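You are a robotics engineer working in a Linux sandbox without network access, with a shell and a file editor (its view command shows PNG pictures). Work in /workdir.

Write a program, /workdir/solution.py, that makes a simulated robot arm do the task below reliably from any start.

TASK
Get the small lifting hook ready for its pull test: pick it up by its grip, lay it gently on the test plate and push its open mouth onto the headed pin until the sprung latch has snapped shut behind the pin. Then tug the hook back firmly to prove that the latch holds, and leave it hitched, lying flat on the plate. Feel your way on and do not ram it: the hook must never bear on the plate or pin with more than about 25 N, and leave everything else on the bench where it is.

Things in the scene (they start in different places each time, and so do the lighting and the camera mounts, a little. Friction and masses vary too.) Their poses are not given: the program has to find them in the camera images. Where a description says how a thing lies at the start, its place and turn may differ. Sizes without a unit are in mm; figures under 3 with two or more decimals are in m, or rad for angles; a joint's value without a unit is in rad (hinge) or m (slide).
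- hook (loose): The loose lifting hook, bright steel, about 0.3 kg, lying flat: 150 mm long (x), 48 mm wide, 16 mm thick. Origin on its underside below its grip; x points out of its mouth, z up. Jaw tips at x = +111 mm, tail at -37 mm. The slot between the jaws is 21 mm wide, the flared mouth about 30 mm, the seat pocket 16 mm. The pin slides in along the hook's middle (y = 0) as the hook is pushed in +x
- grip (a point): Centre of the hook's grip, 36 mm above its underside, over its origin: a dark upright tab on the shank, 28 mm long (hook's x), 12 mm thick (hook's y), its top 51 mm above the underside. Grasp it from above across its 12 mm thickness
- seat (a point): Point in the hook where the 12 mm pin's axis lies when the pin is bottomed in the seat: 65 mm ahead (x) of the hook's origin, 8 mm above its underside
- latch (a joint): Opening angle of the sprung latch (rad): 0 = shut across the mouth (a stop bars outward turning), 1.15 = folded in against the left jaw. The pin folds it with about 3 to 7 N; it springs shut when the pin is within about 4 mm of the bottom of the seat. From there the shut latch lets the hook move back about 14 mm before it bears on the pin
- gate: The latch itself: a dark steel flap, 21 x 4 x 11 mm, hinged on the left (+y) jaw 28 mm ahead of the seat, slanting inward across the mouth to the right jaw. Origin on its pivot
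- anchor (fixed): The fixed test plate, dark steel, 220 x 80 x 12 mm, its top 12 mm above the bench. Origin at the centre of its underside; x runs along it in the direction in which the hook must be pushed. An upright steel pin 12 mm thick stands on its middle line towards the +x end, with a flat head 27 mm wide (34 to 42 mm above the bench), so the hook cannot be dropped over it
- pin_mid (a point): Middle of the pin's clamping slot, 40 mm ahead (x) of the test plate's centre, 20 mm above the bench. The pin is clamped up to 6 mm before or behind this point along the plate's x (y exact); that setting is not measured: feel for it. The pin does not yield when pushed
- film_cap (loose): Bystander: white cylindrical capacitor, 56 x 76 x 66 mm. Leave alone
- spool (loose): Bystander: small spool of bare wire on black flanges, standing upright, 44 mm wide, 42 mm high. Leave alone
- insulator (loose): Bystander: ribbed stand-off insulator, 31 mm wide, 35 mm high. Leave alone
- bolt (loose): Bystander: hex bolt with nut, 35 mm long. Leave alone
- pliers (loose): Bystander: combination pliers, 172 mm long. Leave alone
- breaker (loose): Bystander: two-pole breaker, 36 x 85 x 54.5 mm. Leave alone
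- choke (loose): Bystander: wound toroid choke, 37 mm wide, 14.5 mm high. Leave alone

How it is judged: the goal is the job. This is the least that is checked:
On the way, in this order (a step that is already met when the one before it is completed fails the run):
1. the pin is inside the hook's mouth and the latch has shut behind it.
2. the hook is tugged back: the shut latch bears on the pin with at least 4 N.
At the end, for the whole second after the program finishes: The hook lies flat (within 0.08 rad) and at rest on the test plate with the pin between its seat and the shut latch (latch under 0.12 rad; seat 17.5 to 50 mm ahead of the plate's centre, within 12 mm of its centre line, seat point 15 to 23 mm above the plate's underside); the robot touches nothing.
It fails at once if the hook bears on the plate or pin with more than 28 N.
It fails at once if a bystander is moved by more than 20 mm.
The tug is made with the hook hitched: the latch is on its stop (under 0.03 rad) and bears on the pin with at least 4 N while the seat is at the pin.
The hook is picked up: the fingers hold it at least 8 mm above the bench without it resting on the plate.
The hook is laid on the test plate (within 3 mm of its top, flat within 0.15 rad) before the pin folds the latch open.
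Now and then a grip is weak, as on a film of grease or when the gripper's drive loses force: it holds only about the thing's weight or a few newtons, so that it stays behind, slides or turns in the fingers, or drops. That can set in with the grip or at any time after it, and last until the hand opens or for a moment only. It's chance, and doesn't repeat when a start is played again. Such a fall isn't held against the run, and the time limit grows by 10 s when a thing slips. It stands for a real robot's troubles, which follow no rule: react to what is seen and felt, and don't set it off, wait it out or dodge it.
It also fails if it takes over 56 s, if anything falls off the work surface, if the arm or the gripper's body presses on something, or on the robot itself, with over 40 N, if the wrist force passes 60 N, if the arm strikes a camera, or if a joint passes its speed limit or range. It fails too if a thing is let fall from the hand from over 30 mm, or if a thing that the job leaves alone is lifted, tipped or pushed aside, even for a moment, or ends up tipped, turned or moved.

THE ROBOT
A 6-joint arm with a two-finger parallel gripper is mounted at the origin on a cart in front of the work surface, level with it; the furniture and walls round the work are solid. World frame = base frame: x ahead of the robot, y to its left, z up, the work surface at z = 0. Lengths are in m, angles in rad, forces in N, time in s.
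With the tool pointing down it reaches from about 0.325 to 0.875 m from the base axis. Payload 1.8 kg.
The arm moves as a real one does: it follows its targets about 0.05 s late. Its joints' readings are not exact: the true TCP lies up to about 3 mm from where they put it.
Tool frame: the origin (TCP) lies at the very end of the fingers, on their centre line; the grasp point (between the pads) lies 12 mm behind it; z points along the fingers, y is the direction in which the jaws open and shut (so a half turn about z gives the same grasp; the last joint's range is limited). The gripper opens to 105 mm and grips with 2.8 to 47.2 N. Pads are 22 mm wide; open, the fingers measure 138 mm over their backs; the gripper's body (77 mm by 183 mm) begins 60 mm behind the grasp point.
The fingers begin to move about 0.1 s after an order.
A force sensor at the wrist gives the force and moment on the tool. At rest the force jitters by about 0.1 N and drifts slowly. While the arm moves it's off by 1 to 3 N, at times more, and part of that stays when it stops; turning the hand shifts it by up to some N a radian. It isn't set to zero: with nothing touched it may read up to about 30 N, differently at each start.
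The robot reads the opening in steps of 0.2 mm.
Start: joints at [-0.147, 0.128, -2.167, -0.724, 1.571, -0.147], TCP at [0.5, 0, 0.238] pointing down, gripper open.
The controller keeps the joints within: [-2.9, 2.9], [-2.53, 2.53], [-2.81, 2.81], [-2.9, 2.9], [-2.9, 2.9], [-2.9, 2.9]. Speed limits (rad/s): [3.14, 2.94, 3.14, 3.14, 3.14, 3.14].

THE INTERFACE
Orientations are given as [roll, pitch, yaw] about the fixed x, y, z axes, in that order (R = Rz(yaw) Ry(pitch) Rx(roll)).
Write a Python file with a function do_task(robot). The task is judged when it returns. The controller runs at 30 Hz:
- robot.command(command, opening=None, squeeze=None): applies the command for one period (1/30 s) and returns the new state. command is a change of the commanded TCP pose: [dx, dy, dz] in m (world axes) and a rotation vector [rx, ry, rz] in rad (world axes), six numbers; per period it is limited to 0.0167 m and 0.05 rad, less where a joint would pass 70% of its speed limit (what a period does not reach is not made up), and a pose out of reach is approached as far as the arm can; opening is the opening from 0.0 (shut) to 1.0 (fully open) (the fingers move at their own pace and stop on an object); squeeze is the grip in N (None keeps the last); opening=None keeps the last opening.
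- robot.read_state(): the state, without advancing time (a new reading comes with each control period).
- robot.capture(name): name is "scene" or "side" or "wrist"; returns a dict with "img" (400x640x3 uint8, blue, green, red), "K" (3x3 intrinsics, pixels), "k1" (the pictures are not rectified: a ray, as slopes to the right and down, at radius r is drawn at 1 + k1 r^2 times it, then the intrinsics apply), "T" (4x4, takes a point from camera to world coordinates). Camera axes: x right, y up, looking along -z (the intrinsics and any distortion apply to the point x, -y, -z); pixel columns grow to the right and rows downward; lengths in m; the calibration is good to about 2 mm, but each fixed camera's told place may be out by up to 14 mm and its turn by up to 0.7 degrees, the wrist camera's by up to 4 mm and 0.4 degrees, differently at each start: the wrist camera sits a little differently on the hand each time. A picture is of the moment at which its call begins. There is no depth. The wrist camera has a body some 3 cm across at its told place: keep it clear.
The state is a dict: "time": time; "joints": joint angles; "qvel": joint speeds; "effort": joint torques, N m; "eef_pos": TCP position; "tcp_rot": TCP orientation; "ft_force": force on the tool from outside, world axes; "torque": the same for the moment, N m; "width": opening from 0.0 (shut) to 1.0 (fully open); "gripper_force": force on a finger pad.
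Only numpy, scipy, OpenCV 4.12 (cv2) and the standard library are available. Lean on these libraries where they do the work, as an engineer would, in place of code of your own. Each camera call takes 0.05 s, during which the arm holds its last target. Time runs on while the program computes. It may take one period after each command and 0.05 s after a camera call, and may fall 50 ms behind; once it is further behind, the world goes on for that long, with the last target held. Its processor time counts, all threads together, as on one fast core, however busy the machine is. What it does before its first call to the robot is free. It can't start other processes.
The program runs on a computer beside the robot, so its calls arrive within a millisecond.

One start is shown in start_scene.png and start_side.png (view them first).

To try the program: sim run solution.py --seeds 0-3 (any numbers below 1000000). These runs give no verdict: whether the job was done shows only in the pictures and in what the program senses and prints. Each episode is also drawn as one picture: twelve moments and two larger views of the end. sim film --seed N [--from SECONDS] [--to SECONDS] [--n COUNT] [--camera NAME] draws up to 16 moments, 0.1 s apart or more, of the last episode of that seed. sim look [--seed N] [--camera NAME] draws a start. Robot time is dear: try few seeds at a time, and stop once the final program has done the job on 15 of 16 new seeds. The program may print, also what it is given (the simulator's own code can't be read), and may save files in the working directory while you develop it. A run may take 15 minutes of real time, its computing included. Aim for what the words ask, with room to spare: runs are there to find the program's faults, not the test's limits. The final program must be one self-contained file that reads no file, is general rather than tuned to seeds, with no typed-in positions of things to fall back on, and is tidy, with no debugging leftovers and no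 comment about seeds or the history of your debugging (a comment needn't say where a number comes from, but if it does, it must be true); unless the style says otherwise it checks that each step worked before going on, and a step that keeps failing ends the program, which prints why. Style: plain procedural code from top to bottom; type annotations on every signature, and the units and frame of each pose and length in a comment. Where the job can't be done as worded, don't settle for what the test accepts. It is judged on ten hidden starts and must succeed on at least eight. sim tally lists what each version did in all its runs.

View /workdir/start_scene.png

View /workdir/start_side.png

```bash
cd /workdir; ls -la; sim --help; sim run --help; sim look --help; sim film --help; nproc; python3 -c "import cv2,scipy;print(cv2.__version__,scipy.__version__)"
```

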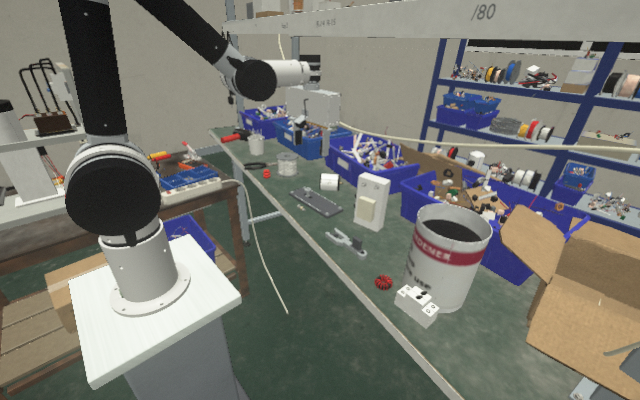

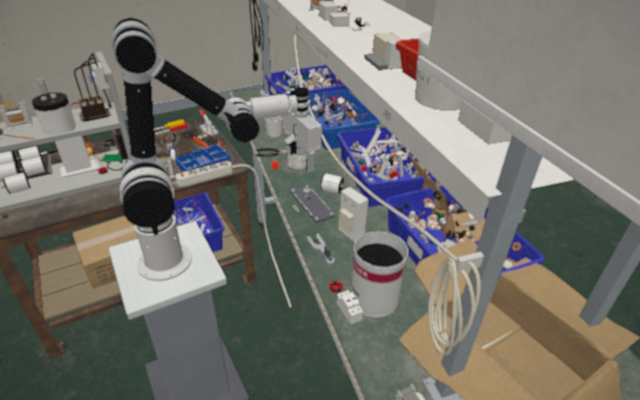

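```text
total 796
drwxr-xr-x  3 agent agent   4096 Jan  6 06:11 .
drwxr-xr-x 23 root  root    4096 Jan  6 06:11 ..
drwxr-xr-x  2 agent agent   4096 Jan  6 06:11 pics
-rw-r--r--  1 agent agent 407729 Jan  1  1970 start_scene.png
-rw-r--r--  1 agent agent 390146 Jan  1  1970 start_side.png
usage: sim [-h] {run,look,film,tally} ...

positional arguments:
  {run,look,film,tally}

options:
  -h, --help            show this help message and exit
usage: sim run [-h] [--seeds SEEDS] [--film] program

positional arguments:
  program

options:
  -h, --help     show this help message and exit
  --seeds SEEDS
  --film
usage: sim look [-h] [--seed SEED] [--camera CAMERA]

options:
  -h, --help       show this help message and exit
  --seed SEED
  --camera CAMERA
usage: sim film [-h] [--seed SEED] [--from START] [--to STOP] [--n N]
                [--camera CAMERA]

options:
  -h, --help       show this help message and exit
  --seed SEED
  --from START
  --to STOP
  --n N
  --camera CAMERA
4
4.12.0 1.16.1
```

```bash
cd /workdir; for s in 0 1 2 3; do for c in scene side wrist; do sim look --seed $s --camera $c; done; done; ls pics
```

```text
picture: /workdir/pics/look_1.png
picture: /workdir/pics/look_2.png
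picture: /workdir/pics/look_3.png
picture: /workdir/pics/look_4.png
picture: /workdir/pics/look_5.png
picture: /workdir/pics/look_6.png
picture: /workdir/pics/look_7.png
picture: /workdir/pics/look_8.png
picture: /workdir/pics/look_9.png
picture: /workdir/pics/look_10.png
picture: /workdir/pics/look_11.png
picture: /workdir/pics/look_12.png
look_1.png
look_10.png
look_11.png
look_12.png
look_2.png
look_3.png
look_4.png
look_5.png
look_6.png
look_7.png
look_8.png
look_9.png
```

```bash
cd /workdir; python3 -c "
import cv2,numpy as np
im=[cv2.imread(f'pics/look_{i}.png') for i in range(1,13)]
print(im[0].shape)
cv2.imwrite('m.png',np.vstack([np.hstack(im[3*i:3*i+3]) for i in range(4)]))"
```

View /workdir/m.png

```text
(400, 640, 3)
```

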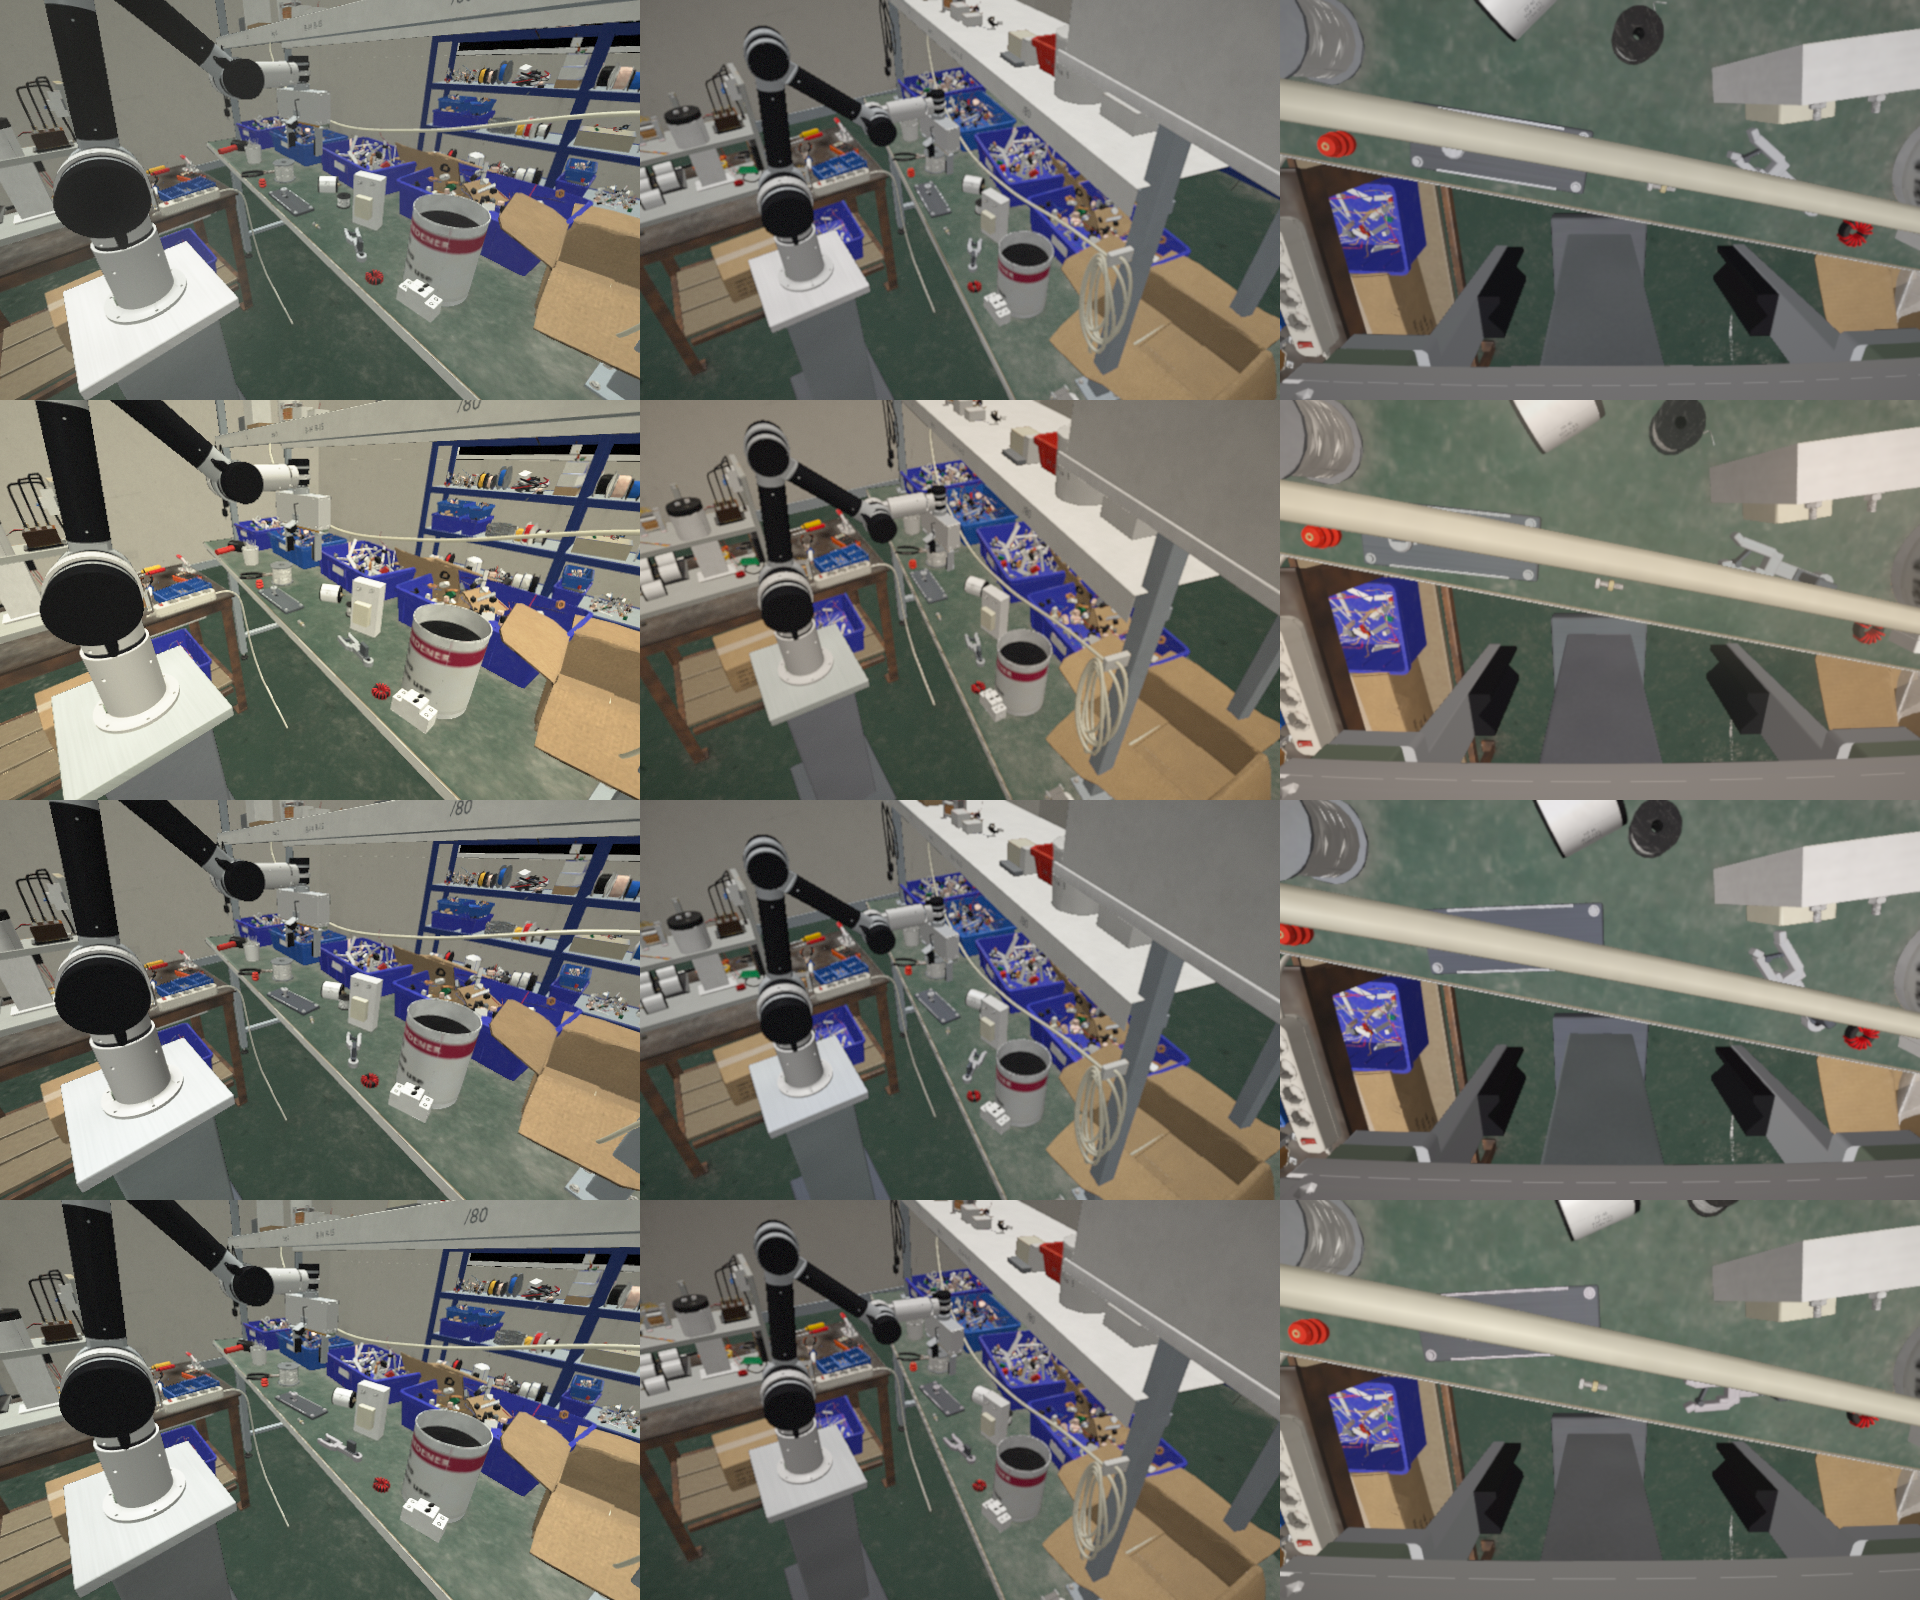

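```bash
cd /workdir; mkdir -p d; cat > probe.py <<'E'
import numpy as np, cv2, pickle, time, os
def do_task(robot):
    s=robot.read_state(); print(s)
    out=[]
    for n in ("scene","side","wrist"):
        c=robot.capture(n); print(n,c['K'],c['k1'],np.round(c['T'],4),c.keys()); out.append((n,c,robot.read_state()))
    tgt=np.array(s['eef_pos'])
    def mv(p):
        nonlocal tgt
        p=np.array(p); n=int(np.linalg.norm(p-tgt)/0.004)+1
        d=(p-tgt)/n
        for i in range(n): s=robot.command([*d,0,0,0])
        tgt=p
        for i in range(8): s=robot.command([0]*6)
        print(s['time'],s['eef_pos'],s['ft_force'])
        out.append(('wrist',robot.capture('wrist'),s))
        out.append(('scene',robot.capture('scene'),s))
        out.append(('side',robot.capture('side'),s))
    mv([0.45,0,0.238]); mv([0.45,0,0.17]); mv([0.45,0.08,0.17]);mv([0.42,-0.12,0.2])
    pickle.dump(out,open(f'd/p{len(os.listdir("d"))}.pkl','wb'))
E
sim run probe.py --seeds 0; ls d pics
```

```text
seed 0: ran (6.55 s)
  peaks (forces smoothed over 0.04 s; joint_speed as a share of its limit): {'wrist_N': 1.38, 'joint_speed': 0.17}
  printed:
    {'time': 0.0, 'joints': array([-0.14671112,  0.12880222, -2.16786926, -0.72373721,  1.57080022,
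           -0.14672853]), 'qvel': array([ 0.00027102, -0.00019149, -0.00077603, -0.00054701, -0.00051137,
           -0.00010869]), 'effort': array([ 2.62091115e-03, -1.67558521e+01,  1.91672414e+01, -3.28892757e+00,
           -1.10433436e-03,  1.87448392e-03]), 'eef_pos': array([4.99440588e-01, 9.09029406e-05, 2.37594393e-01]), 'tcp_rot': array([-3.14127623e+00,  2.11440455e-03,  1.77359868e-05]), 'ft_force': array([ 2.88071324,  5.57078411, -9.33323536]), 'torque': array([ 0.10247025, -0.07528754, -0.0123007 ]), 'gripper_force': 0.0, 'width': 1.0004745634016705}
    scene [[282.40963309   0.         317.02295611]
     [  0.         282.40963309 197.91885354]
     [  0.           0.           1.        ]] -0.006880627155271679 [[ 0.725   0.3308 -0.6041 -0.038 ]
     [-0.6879  0.3028 -0.6597 -0.6486]
     [-0.0353  0.8938  0.4471  0.4992]
     [ 0.      0.      0.      1.    ]] dict_keys(['img', 'K', 'k1', 'T'])
    side [[448.64787085   0.         316.39247165]
     [  0.         448.64787085 200.31908357]
     [  0.           0.           1.        ]] -0.010519375990498108 [[ 0.8561  0.3213 -0.4048 -0.1033]
     [-0.5162  0.4921 -0.701  -1.1331]
     [-0.026   0.809   0.5872  1.0085]
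     [ 0.      0.      0.      1.    ]] dict_keys(['img', 'K', 'k1', 'T'])
    wrist [[311.13744239   0.         316.45082222]
     [  0.         311.13744239 198.29192017]
     [  0.           0.           1.        ]] -0.03842079240309331 [[ 0.      0.9525  0.3046  0.5832]
     [-1.      0.      0.      0.0117]
     [ 0.     -0.3046  0.9525  0.3912]
     [ 0.      0.      0.      1.    ]] dict_keys(['img', 'K', 'k1', 'T'])
    0.85 [0.45116953 0.00045908 0.24157112] [ 2.81944416  5.57049512 -9.52604197]
    1.8333 [4.49571619e-01 1.33641367e-04 1.68038486e-01] [ 2.94564324  5.61009623 -9.48079175]
    2.95 [0.45064007 0.08178557 0.17140639] [ 2.93575232  5.63474614 -9.37241157]
    5.1 [ 0.42004941 -0.12181518  0.20102768] [ 2.85647347  5.71872436 -9.51007006]
seed 0 drawn, picture: /workdir/pics/film_1_0.png
1 run
d:
p0.pkl

pics:
film_1_0.png
look_1.png
look_10.png
look_11.png
look_12.png
look_2.png
look_3.png
look_4.png
look_5.png
look_6.png
look_7.png
look_8.png
look_9.png
```

```bash
cd /workdir; python3 -c "
import cv2,numpy as np,pickle
o=pickle.load(open('d/p0.pkl','rb'))
w=[c['img'] for n,c,s in o if n=='wrist'][1:]
cv2.imwrite('m.png',cv2.resize(np.vstack([np.hstack(w[:2]),np.hstack(w[2:])]),None,fx=1.5,fy=1.5,interpolation=cv2.INTER_CUBIC))
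for n,c,s in o:
  if n=='wrist': print(s['eef_pos'],s['tcp_rot'],c['T'][:3,3])
"
```

View /workdir/m.png

View /workdir/pics/film_1_0.png

```text
[4.99431358e-01 1.07621434e-04 2.37573983e-01] [-3.14124959e+00  2.14997197e-03  1.51003417e-05] [0.58318097 0.01171821 0.3911707 ]
[0.45116953 0.00045908 0.24157112] [ 3.14079704e+00 -5.00858080e-03  9.96002444e-04] [0.53380578 0.01232444 0.39572793]
[4.49571619e-01 1.33641367e-04 1.68038486e-01] [-3.14047334e+00  6.79703683e-03 -8.10325915e-05] [0.5340389  0.01162179 0.32124217]
[0.45064007 0.08178557 0.17140639] [-3.14153039e+00 -2.63615534e-03  3.89051548e-03] [0.53361258 0.09375931 0.32539552]
[ 0.42004941 -0.12181518  0.20102768] [ 3.14149931e+00 -2.19540073e-04 -3.76438374e-03] [ 0.50347685 -0.11045671  0.35481238]
```

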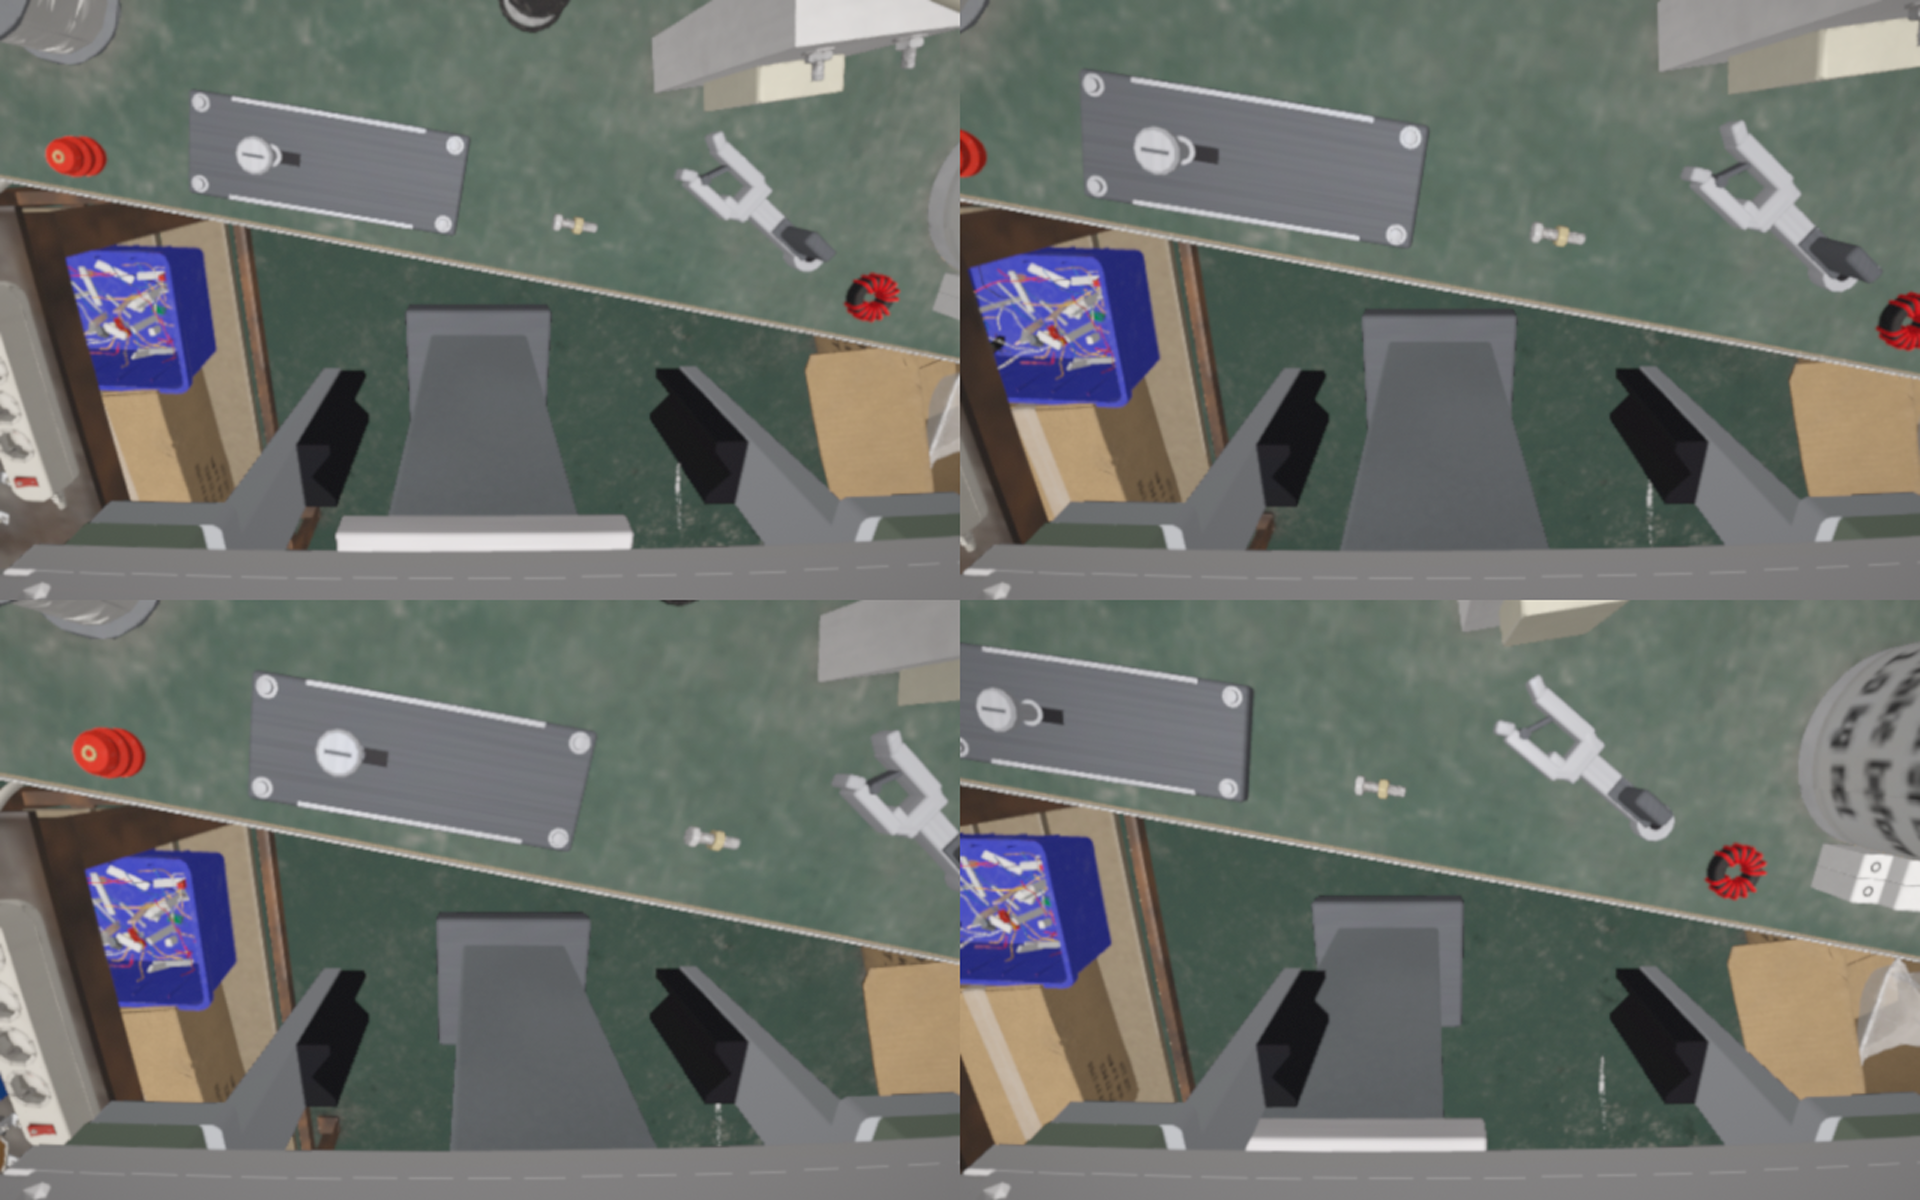

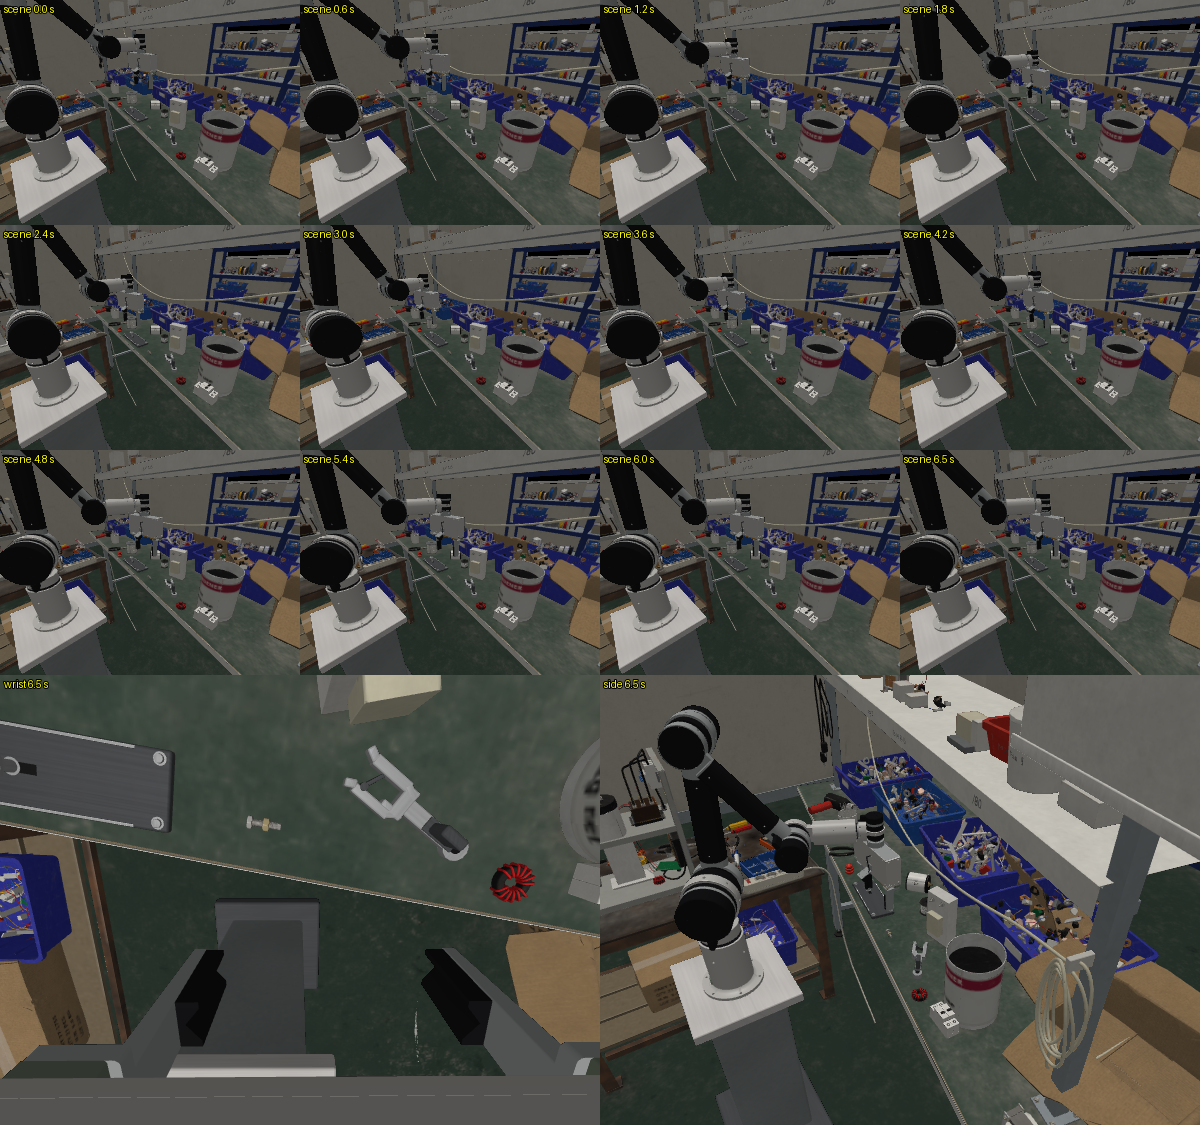

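```bash
cd /workdir; for s in $(seq 4 27); do sim look --seed $s --camera scene >/dev/null; done; python3 -c "
import cv2,numpy as np
im=[cv2.resize(cv2.imread(f'pics/look_{i}.png')[140:340,220:500],None,fx=1.7,fy=1.7,interpolation=cv2.INTER_CUBIC) for i in range(13,37)]
cv2.imwrite('m.png',np.vstack([np.hstack(im[4*i:4*i+4]) for i in range(6)]))"
```

View /workdir/m.png

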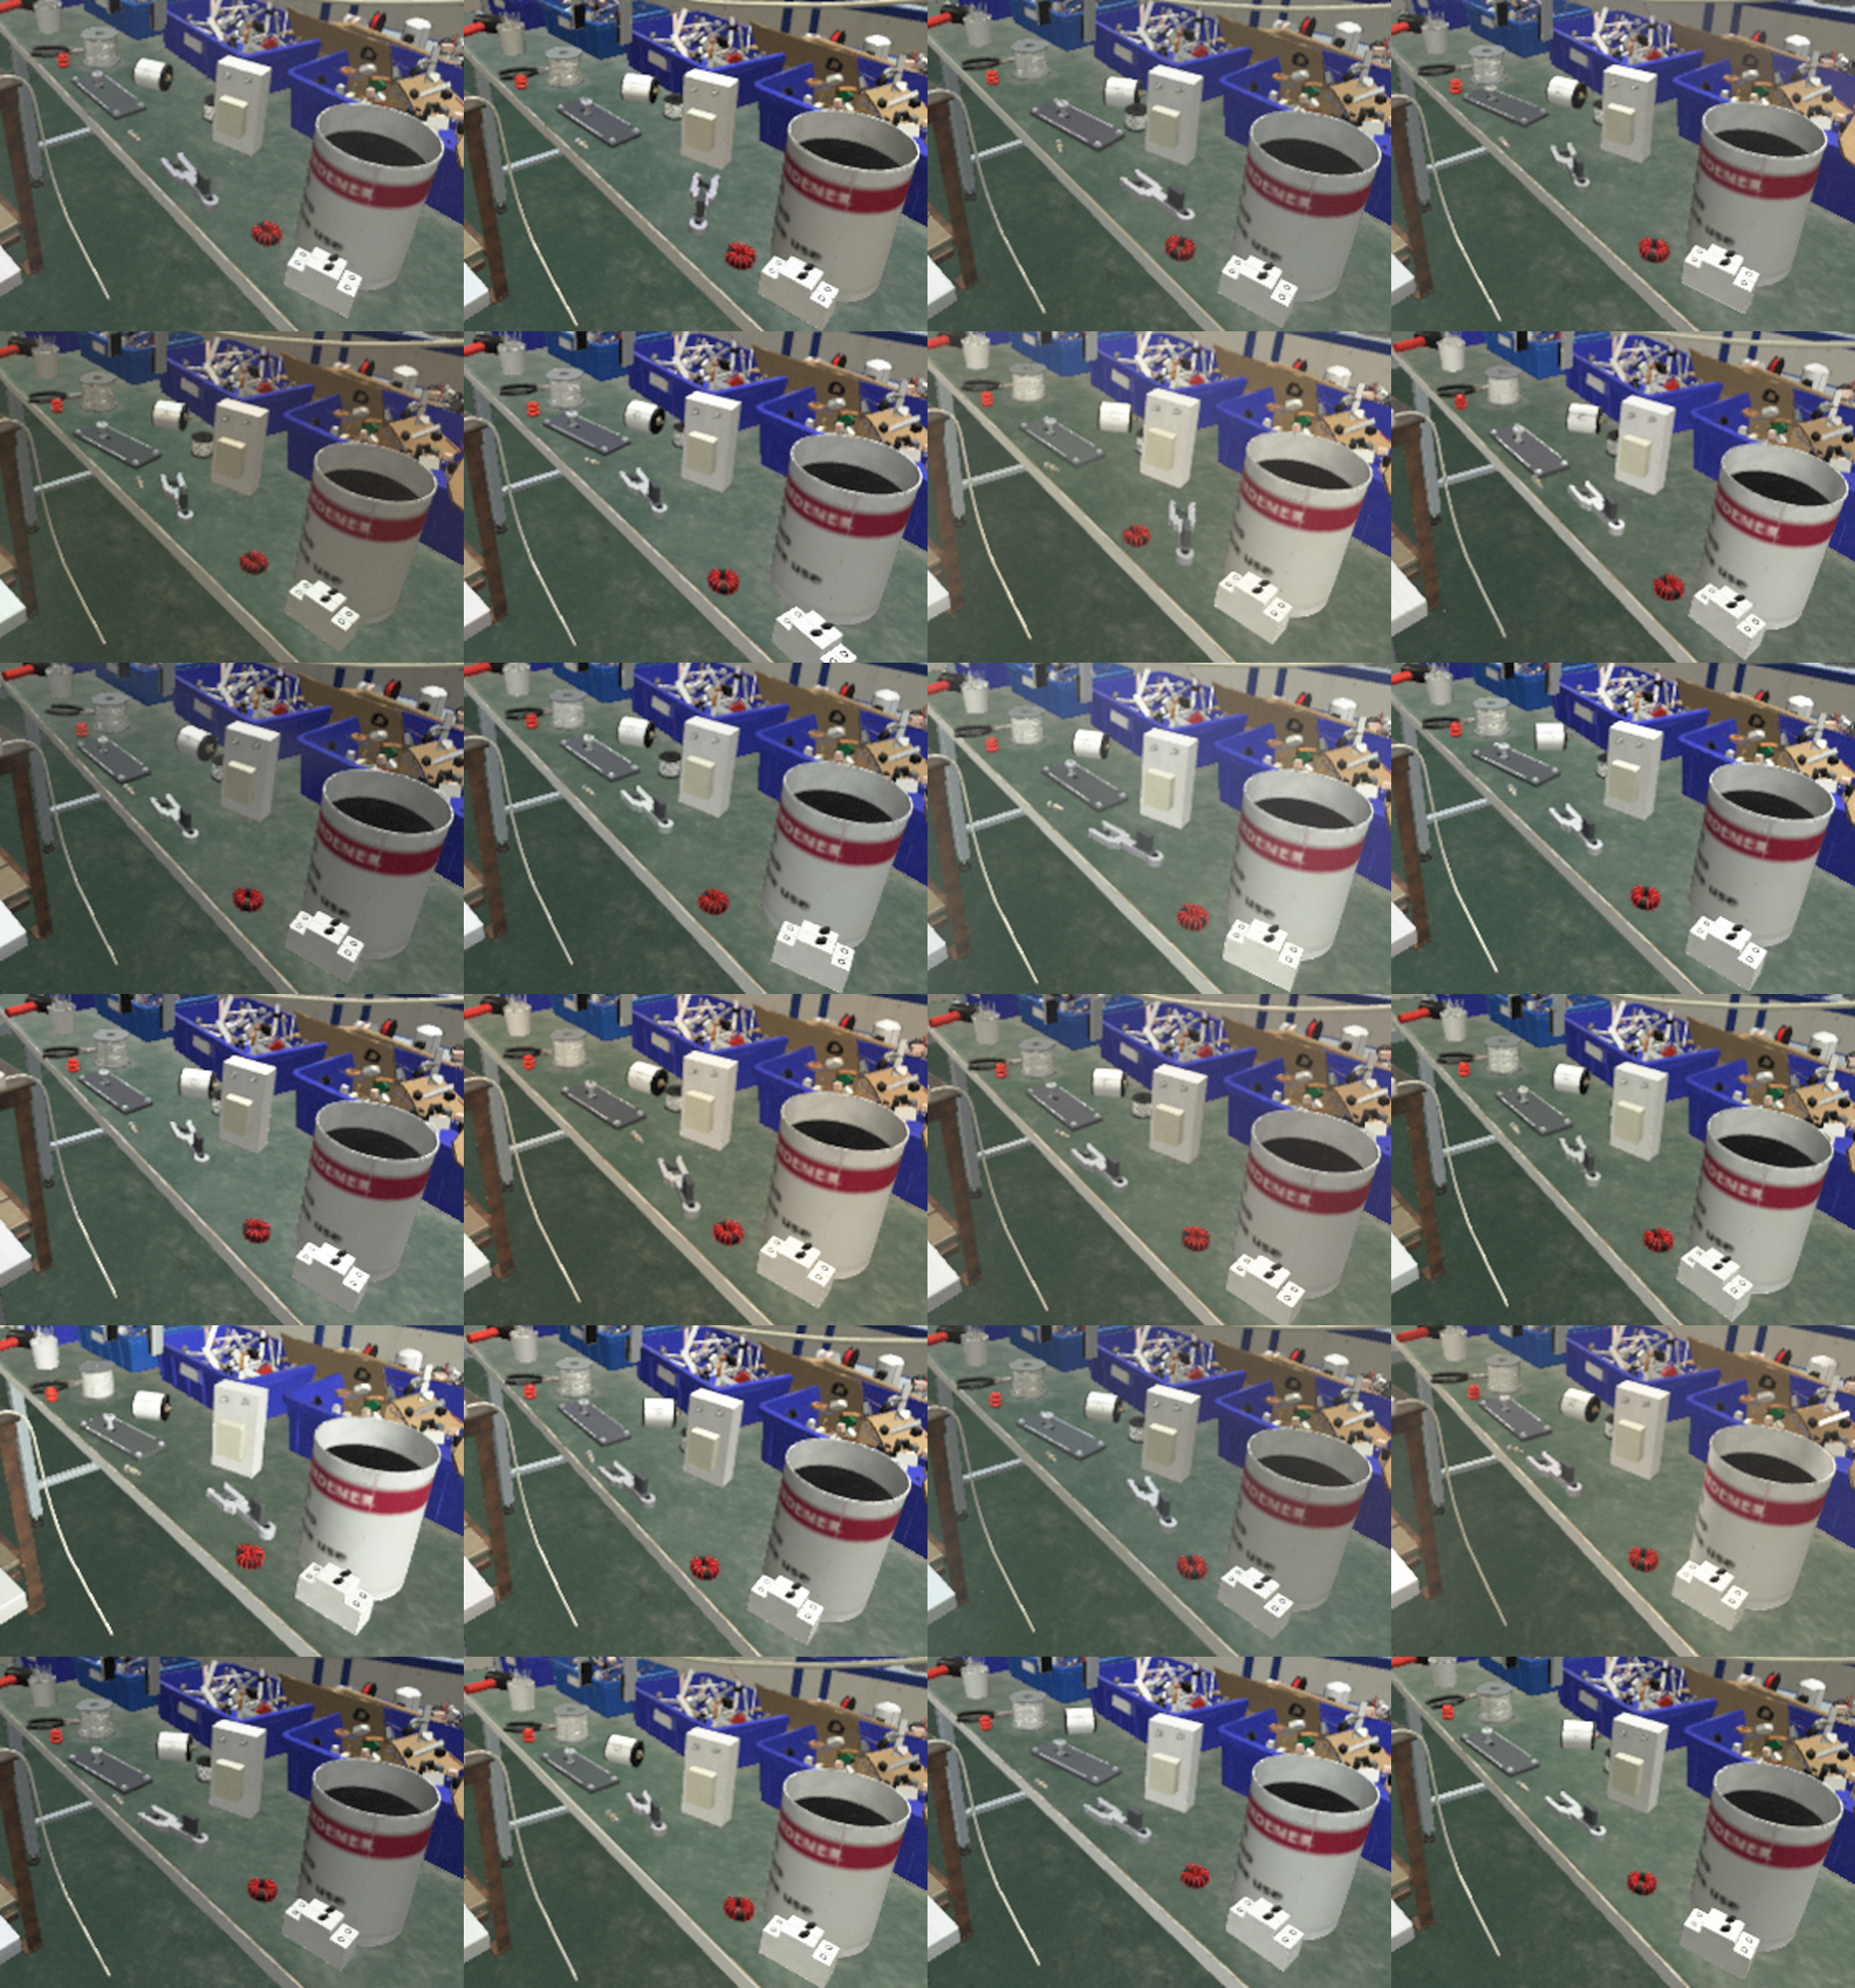

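```bash
cd /workdir; cat > u.py <<'E'
import cv2,numpy as np,pickle
def proj(c,P):
    T=c['T'];q=(P-T[:3,3])@T[:3,:3]
    x=q[...,0]/-q[...,2];y=-q[...,1]/-q[...,2]
    f=1+c['k1']*(x*x+y*y);K=c['K']
    return np.stack([K[0,0]*x*f+K[0,2],K[1,1]*y*f+K[1,2]],-1)
def ray(c,uv):
    K=c['K'];d=(np.array(uv,float)-K[:2,2])/K[0,0];p=d.copy()
    for i in range(8):p=d/(1+c['k1']*(p@p))
    r=c['T'][:3,:3]@np.array([p[0],-p[1],-1]);return c['T'][:3,3],r
def onz(c,uv,z):
    o,r=ray(c,uv);return o+r*(z-o[2])/r[2]
def rect(c,org,yaw,xr,yr,z,res,grid=None):
    xs=np.arange(xr[0],xr[1],res);ys=np.arange(yr[1],yr[0],-res)
    X,Y=np.meshgrid(xs,ys);cs,sn=np.cos(yaw),np.sin(yaw)
    P=np.stack([org[0]+cs*X-sn*Y,org[1]+sn*X+cs*Y,0*X+z],-1)
    uv=proj(c,P).astype(np.float32)
    im=cv2.remap(c['img'],uv[...,0],uv[...,1],cv2.INTER_CUBIC)
    if grid:
        o=im.copy()
        for g in np.arange(np.ceil(xr[0]/grid),xr[1]/grid):
            u=int(round((g*grid-xr[0])/res));cv2.line(o,(u,0),(u,9999),(0,255,255),1);cv2.putText(im,f'{g*grid*1000:.0f}',(u+2,12),0,.4,(0,255,255))
        for g in np.arange(np.ceil(yr[0]/grid),yr[1]/grid):
            v=int(round((yr[1]-g*grid)/res));cv2.line(o,(0,v),(9999,v),(0,255,255),1);cv2.putText(im,f'{g*grid*1000:.0f}',(2,v-2),0,.4,(0,255,255))
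        im=cv2.addWeighted(im,.75,o,.25,0)
    return im
E
python3 -c "
from u import *
o=pickle.load(open('d/p0.pkl','rb'))
w=[c for n,c,s in o if n=='wrist']
sc=[c for n,c,s in o if n=='scene']
sd=[c for n,c,s in o if n=='side']
ims=[rect(c,(0,0),0,(.3,.8),(-.55,.4),0.0,.001,.05) for c in (w[1],w[4],sc[0],sd[0])]
cv2.imwrite('m.png',np.hstack(ims))
"
```

View /workdir/m.png

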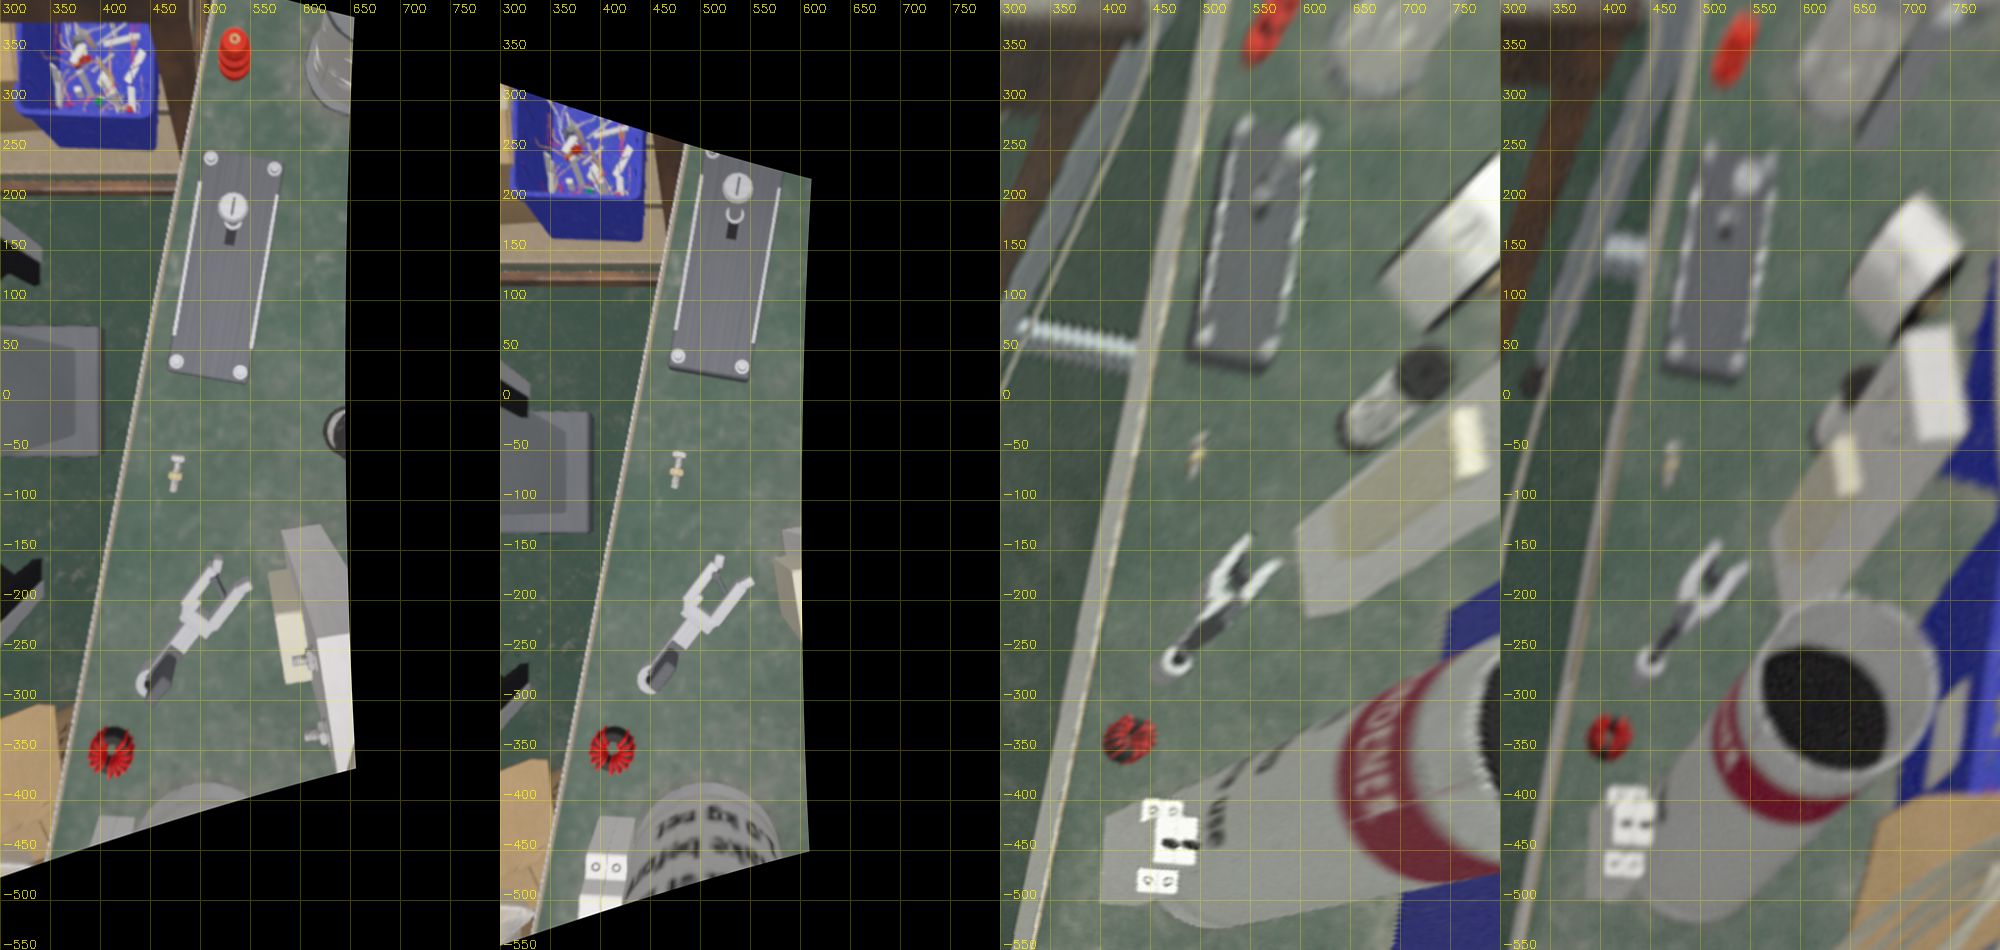

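```bash
cd /workdir; python3 -c "
from u import *
o=pickle.load(open('d/p0.pkl','rb'))
w=[c for n,c,s in o if n=='wrist']
sc=[c for n,c,s in o if n=='scene']
sd=[c for n,c,s in o if n=='side']
a=rect(w[4],(0.462,-0.25),np.radians(54),(-.06,.14),(-.05,.05),0.016,.0002,.01)
b=rect(w[3],(0.522,0.133),np.radians(81),(-.125,.125),(-.06,.06),0.012,.00025,.01)
c=cv2.resize(sc[4]['img'][140:330,300:520],None,fx=4.5,fy=4.5,interpolation=cv2.INTER_CUBIC)
L=np.vstack([a[:,:1000],b[:,:1000]]);c=cv2.copyMakeBorder(c,0,L.shape[0]-c.shape[0],0,0,0)
cv2.imwrite('m.png',np.hstack([L,c]))
"
```

View /workdir/m.png

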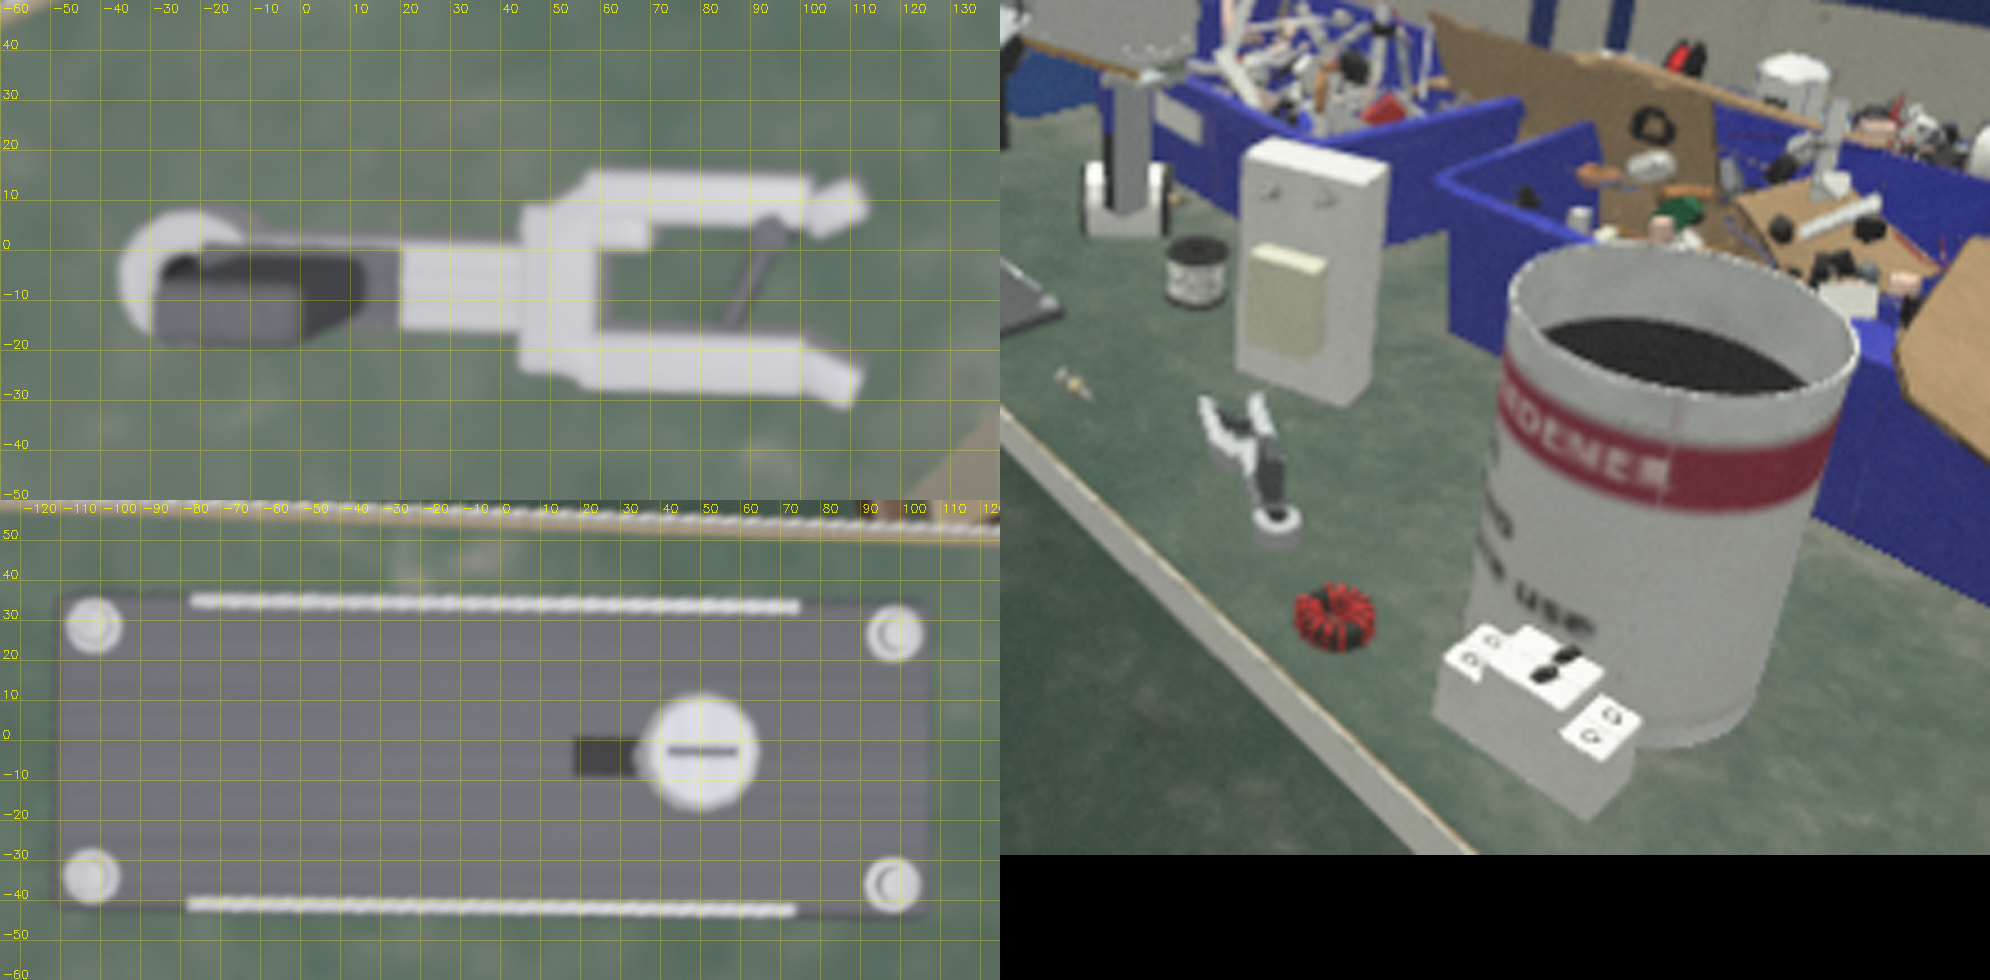

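```bash
cd /workdir; python3 -c "
from u import *
o=pickle.load(open('d/p0.pkl','rb'))
w=[c for n,c,s in o if n=='wrist']
sc=[c for n,c,s in o if n=='scene']
def tri(*a):
    A=np.zeros((3,3));b=np.zeros(3)
    for c,uv in a:
        o,r=ray(c,uv);r/=np.linalg.norm(r);M=np.eye(3)-np.outer(r,r);A+=M;b+=M@o
    return np.linalg.solve(A,b).round(3)
S=lambda u,v:(sc[4],(300+(u-1000)/4.5,140+v/4.5))
W=lambda u,v:(w[1],(u/1.5,v/1.5))
print('box top front left',tri(S(1241,153),W(797,50)))
print('box bottom front left',tri(S(1237,368),W(655,92)))
print('cream top left',tri(S(1250,258),W(760,100)))
print('cream top right',tri(S(1314,274),W(843,91)))
for z in(.16,.18,.2):print('tin',z,[onz(*S(u,v),z).round(3) for u,v in((1512,295),(1858,345),(1660,242),(1730,398))])
"
cat > probe.py <<'E'
import numpy as np, cv2, pickle, time, os
from scipy.spatial.transform import Rotation as Ro
def do_task(robot):
    s=robot.read_state()
    out=[];log=[]
    tgt=np.array([*s['eef_pos'],0.0])
    def st(d,**k):
        nonlocal tgt
        s=robot.command([*d[:3],0,0,d[3]],**k);tgt=tgt+d
        log.append([s['time'],*tgt,*s['eef_pos'],*s['tcp_rot'],*s['ft_force'],*s['torque'],s['width'],s['gripper_force']]);return s
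    def mv(p,T,w=12,cap=True):
        p=np.array(p);p0=tgt.copy();n=int(T*30)
        for i in range(1,n+1):
            u=i/n;st(p0+(p-p0)*(10*u**3-15*u**4+6*u**5)-tgt)
        for i in range(w): s=st(np.zeros(4))
        if cap:out.append(('wrist',robot.capture('wrist'),robot.read_state()))
    hx,hy,ha=0.4675,-0.2534,np.radians(53.2)
    px,py,pa=0.525,0.1305,np.radians(80.5)
    mv([0.44,-0.03,0.2,0],1.0)
    st(np.zeros(4),opening=0.45)
    mv([hx,hy,0.13,ha],1.8)
    mv([hx,hy,0.07,ha],0.8)
    mv([hx,hy,0.024,ha],0.8)
    st(np.zeros(4),opening=0,squeeze=45)
    mv(tgt,0.1,25)
    mv([hx,hy,0.055,ha],0.8)
    out.append(('scene',robot.capture('scene'),s))
    u=np.array([np.cos(pa),np.sin(pa)])
    a=np.array([px,py])+u*(0.04-0.111-0.025)
    mv([hx,-0.08,0.055,pa],1.5)
    mv([*a,0.055,pa],1.0)
    f0=robot.read_state()['ft_force']
    for i in range(90):
        s=st(np.array([0,0,-0.0003,0]))
        if s['ft_force'][2]-f0[2]>4:break
    mv(tgt,0.1)
    mv(tgt+[0,0,0.0007,0],0.2)
    f0=robot.read_state()['ft_force']
    for i in range(200):
        s=st(np.array([*(u*0.0005),0,0]))
        if np.linalg.norm(s['ft_force']-f0)>12:break
        if i%25==24:out.append(('wrist',robot.capture('wrist'),robot.read_state()))
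    mv(tgt,0.1)
    for i in range(60):
        s=st(np.array([*(-u*0.0004),0,0]))
        if (s['ft_force']-f0)[:2]@u>10:break
    mv(tgt,0.1)
    mv(tgt+[*(u*.005),0,0],0.5)
    st(np.zeros(4),opening=0.45)
    mv(tgt,0.1,20)
    mv(tgt+[0,0,0.07,0],0.8)
    pickle.dump((out,np.array(log)),open('d/p1.pkl','wb'))
E
sim run probe.py --seeds 0; python3 -c "import matplotlib;print(matplotlib.__version__)"
```

```text
box top front left [ 0.582 -0.134  0.174]
box bottom front left [ 0.584 -0.133  0.004]
cream top left [ 0.567 -0.157  0.109]
cream top right [ 0.574 -0.206  0.11 ]
tin 0.16 [array([ 0.554, -0.357,  0.16 ]), array([ 0.623, -0.51 ,  0.16 ]), array([ 0.672, -0.387,  0.16 ]), array([ 0.53 , -0.484,  0.16 ])]
tin 0.18 [array([ 0.519, -0.374,  0.18 ]), array([ 0.584, -0.518,  0.18 ]), array([ 0.63 , -0.402,  0.18 ]), array([ 0.497, -0.494,  0.18 ])]
tin 0.2 [array([ 0.484, -0.391,  0.2  ]), array([ 0.545, -0.527,  0.2  ]), array([ 0.588, -0.417,  0.2  ]), array([ 0.463, -0.504,  0.2  ])]
seed 0: ran (27.8 s)
  peaks (forces smoothed over 0.04 s; joint_speed as a share of its limit): {'wrist_N': 17.88, 'joint_speed': 0.44}
seed 0 drawn, picture: /workdir/pics/film_2_0.png
1 run
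Traceback (most recent call last):
  File "<string>", line 1, in <module>
    import matplotlib;print(matplotlib.__version__)
    ^^^^^^^^^^^^^^^^^
ModuleNotFoundError: No module named 'matplotlib'
```

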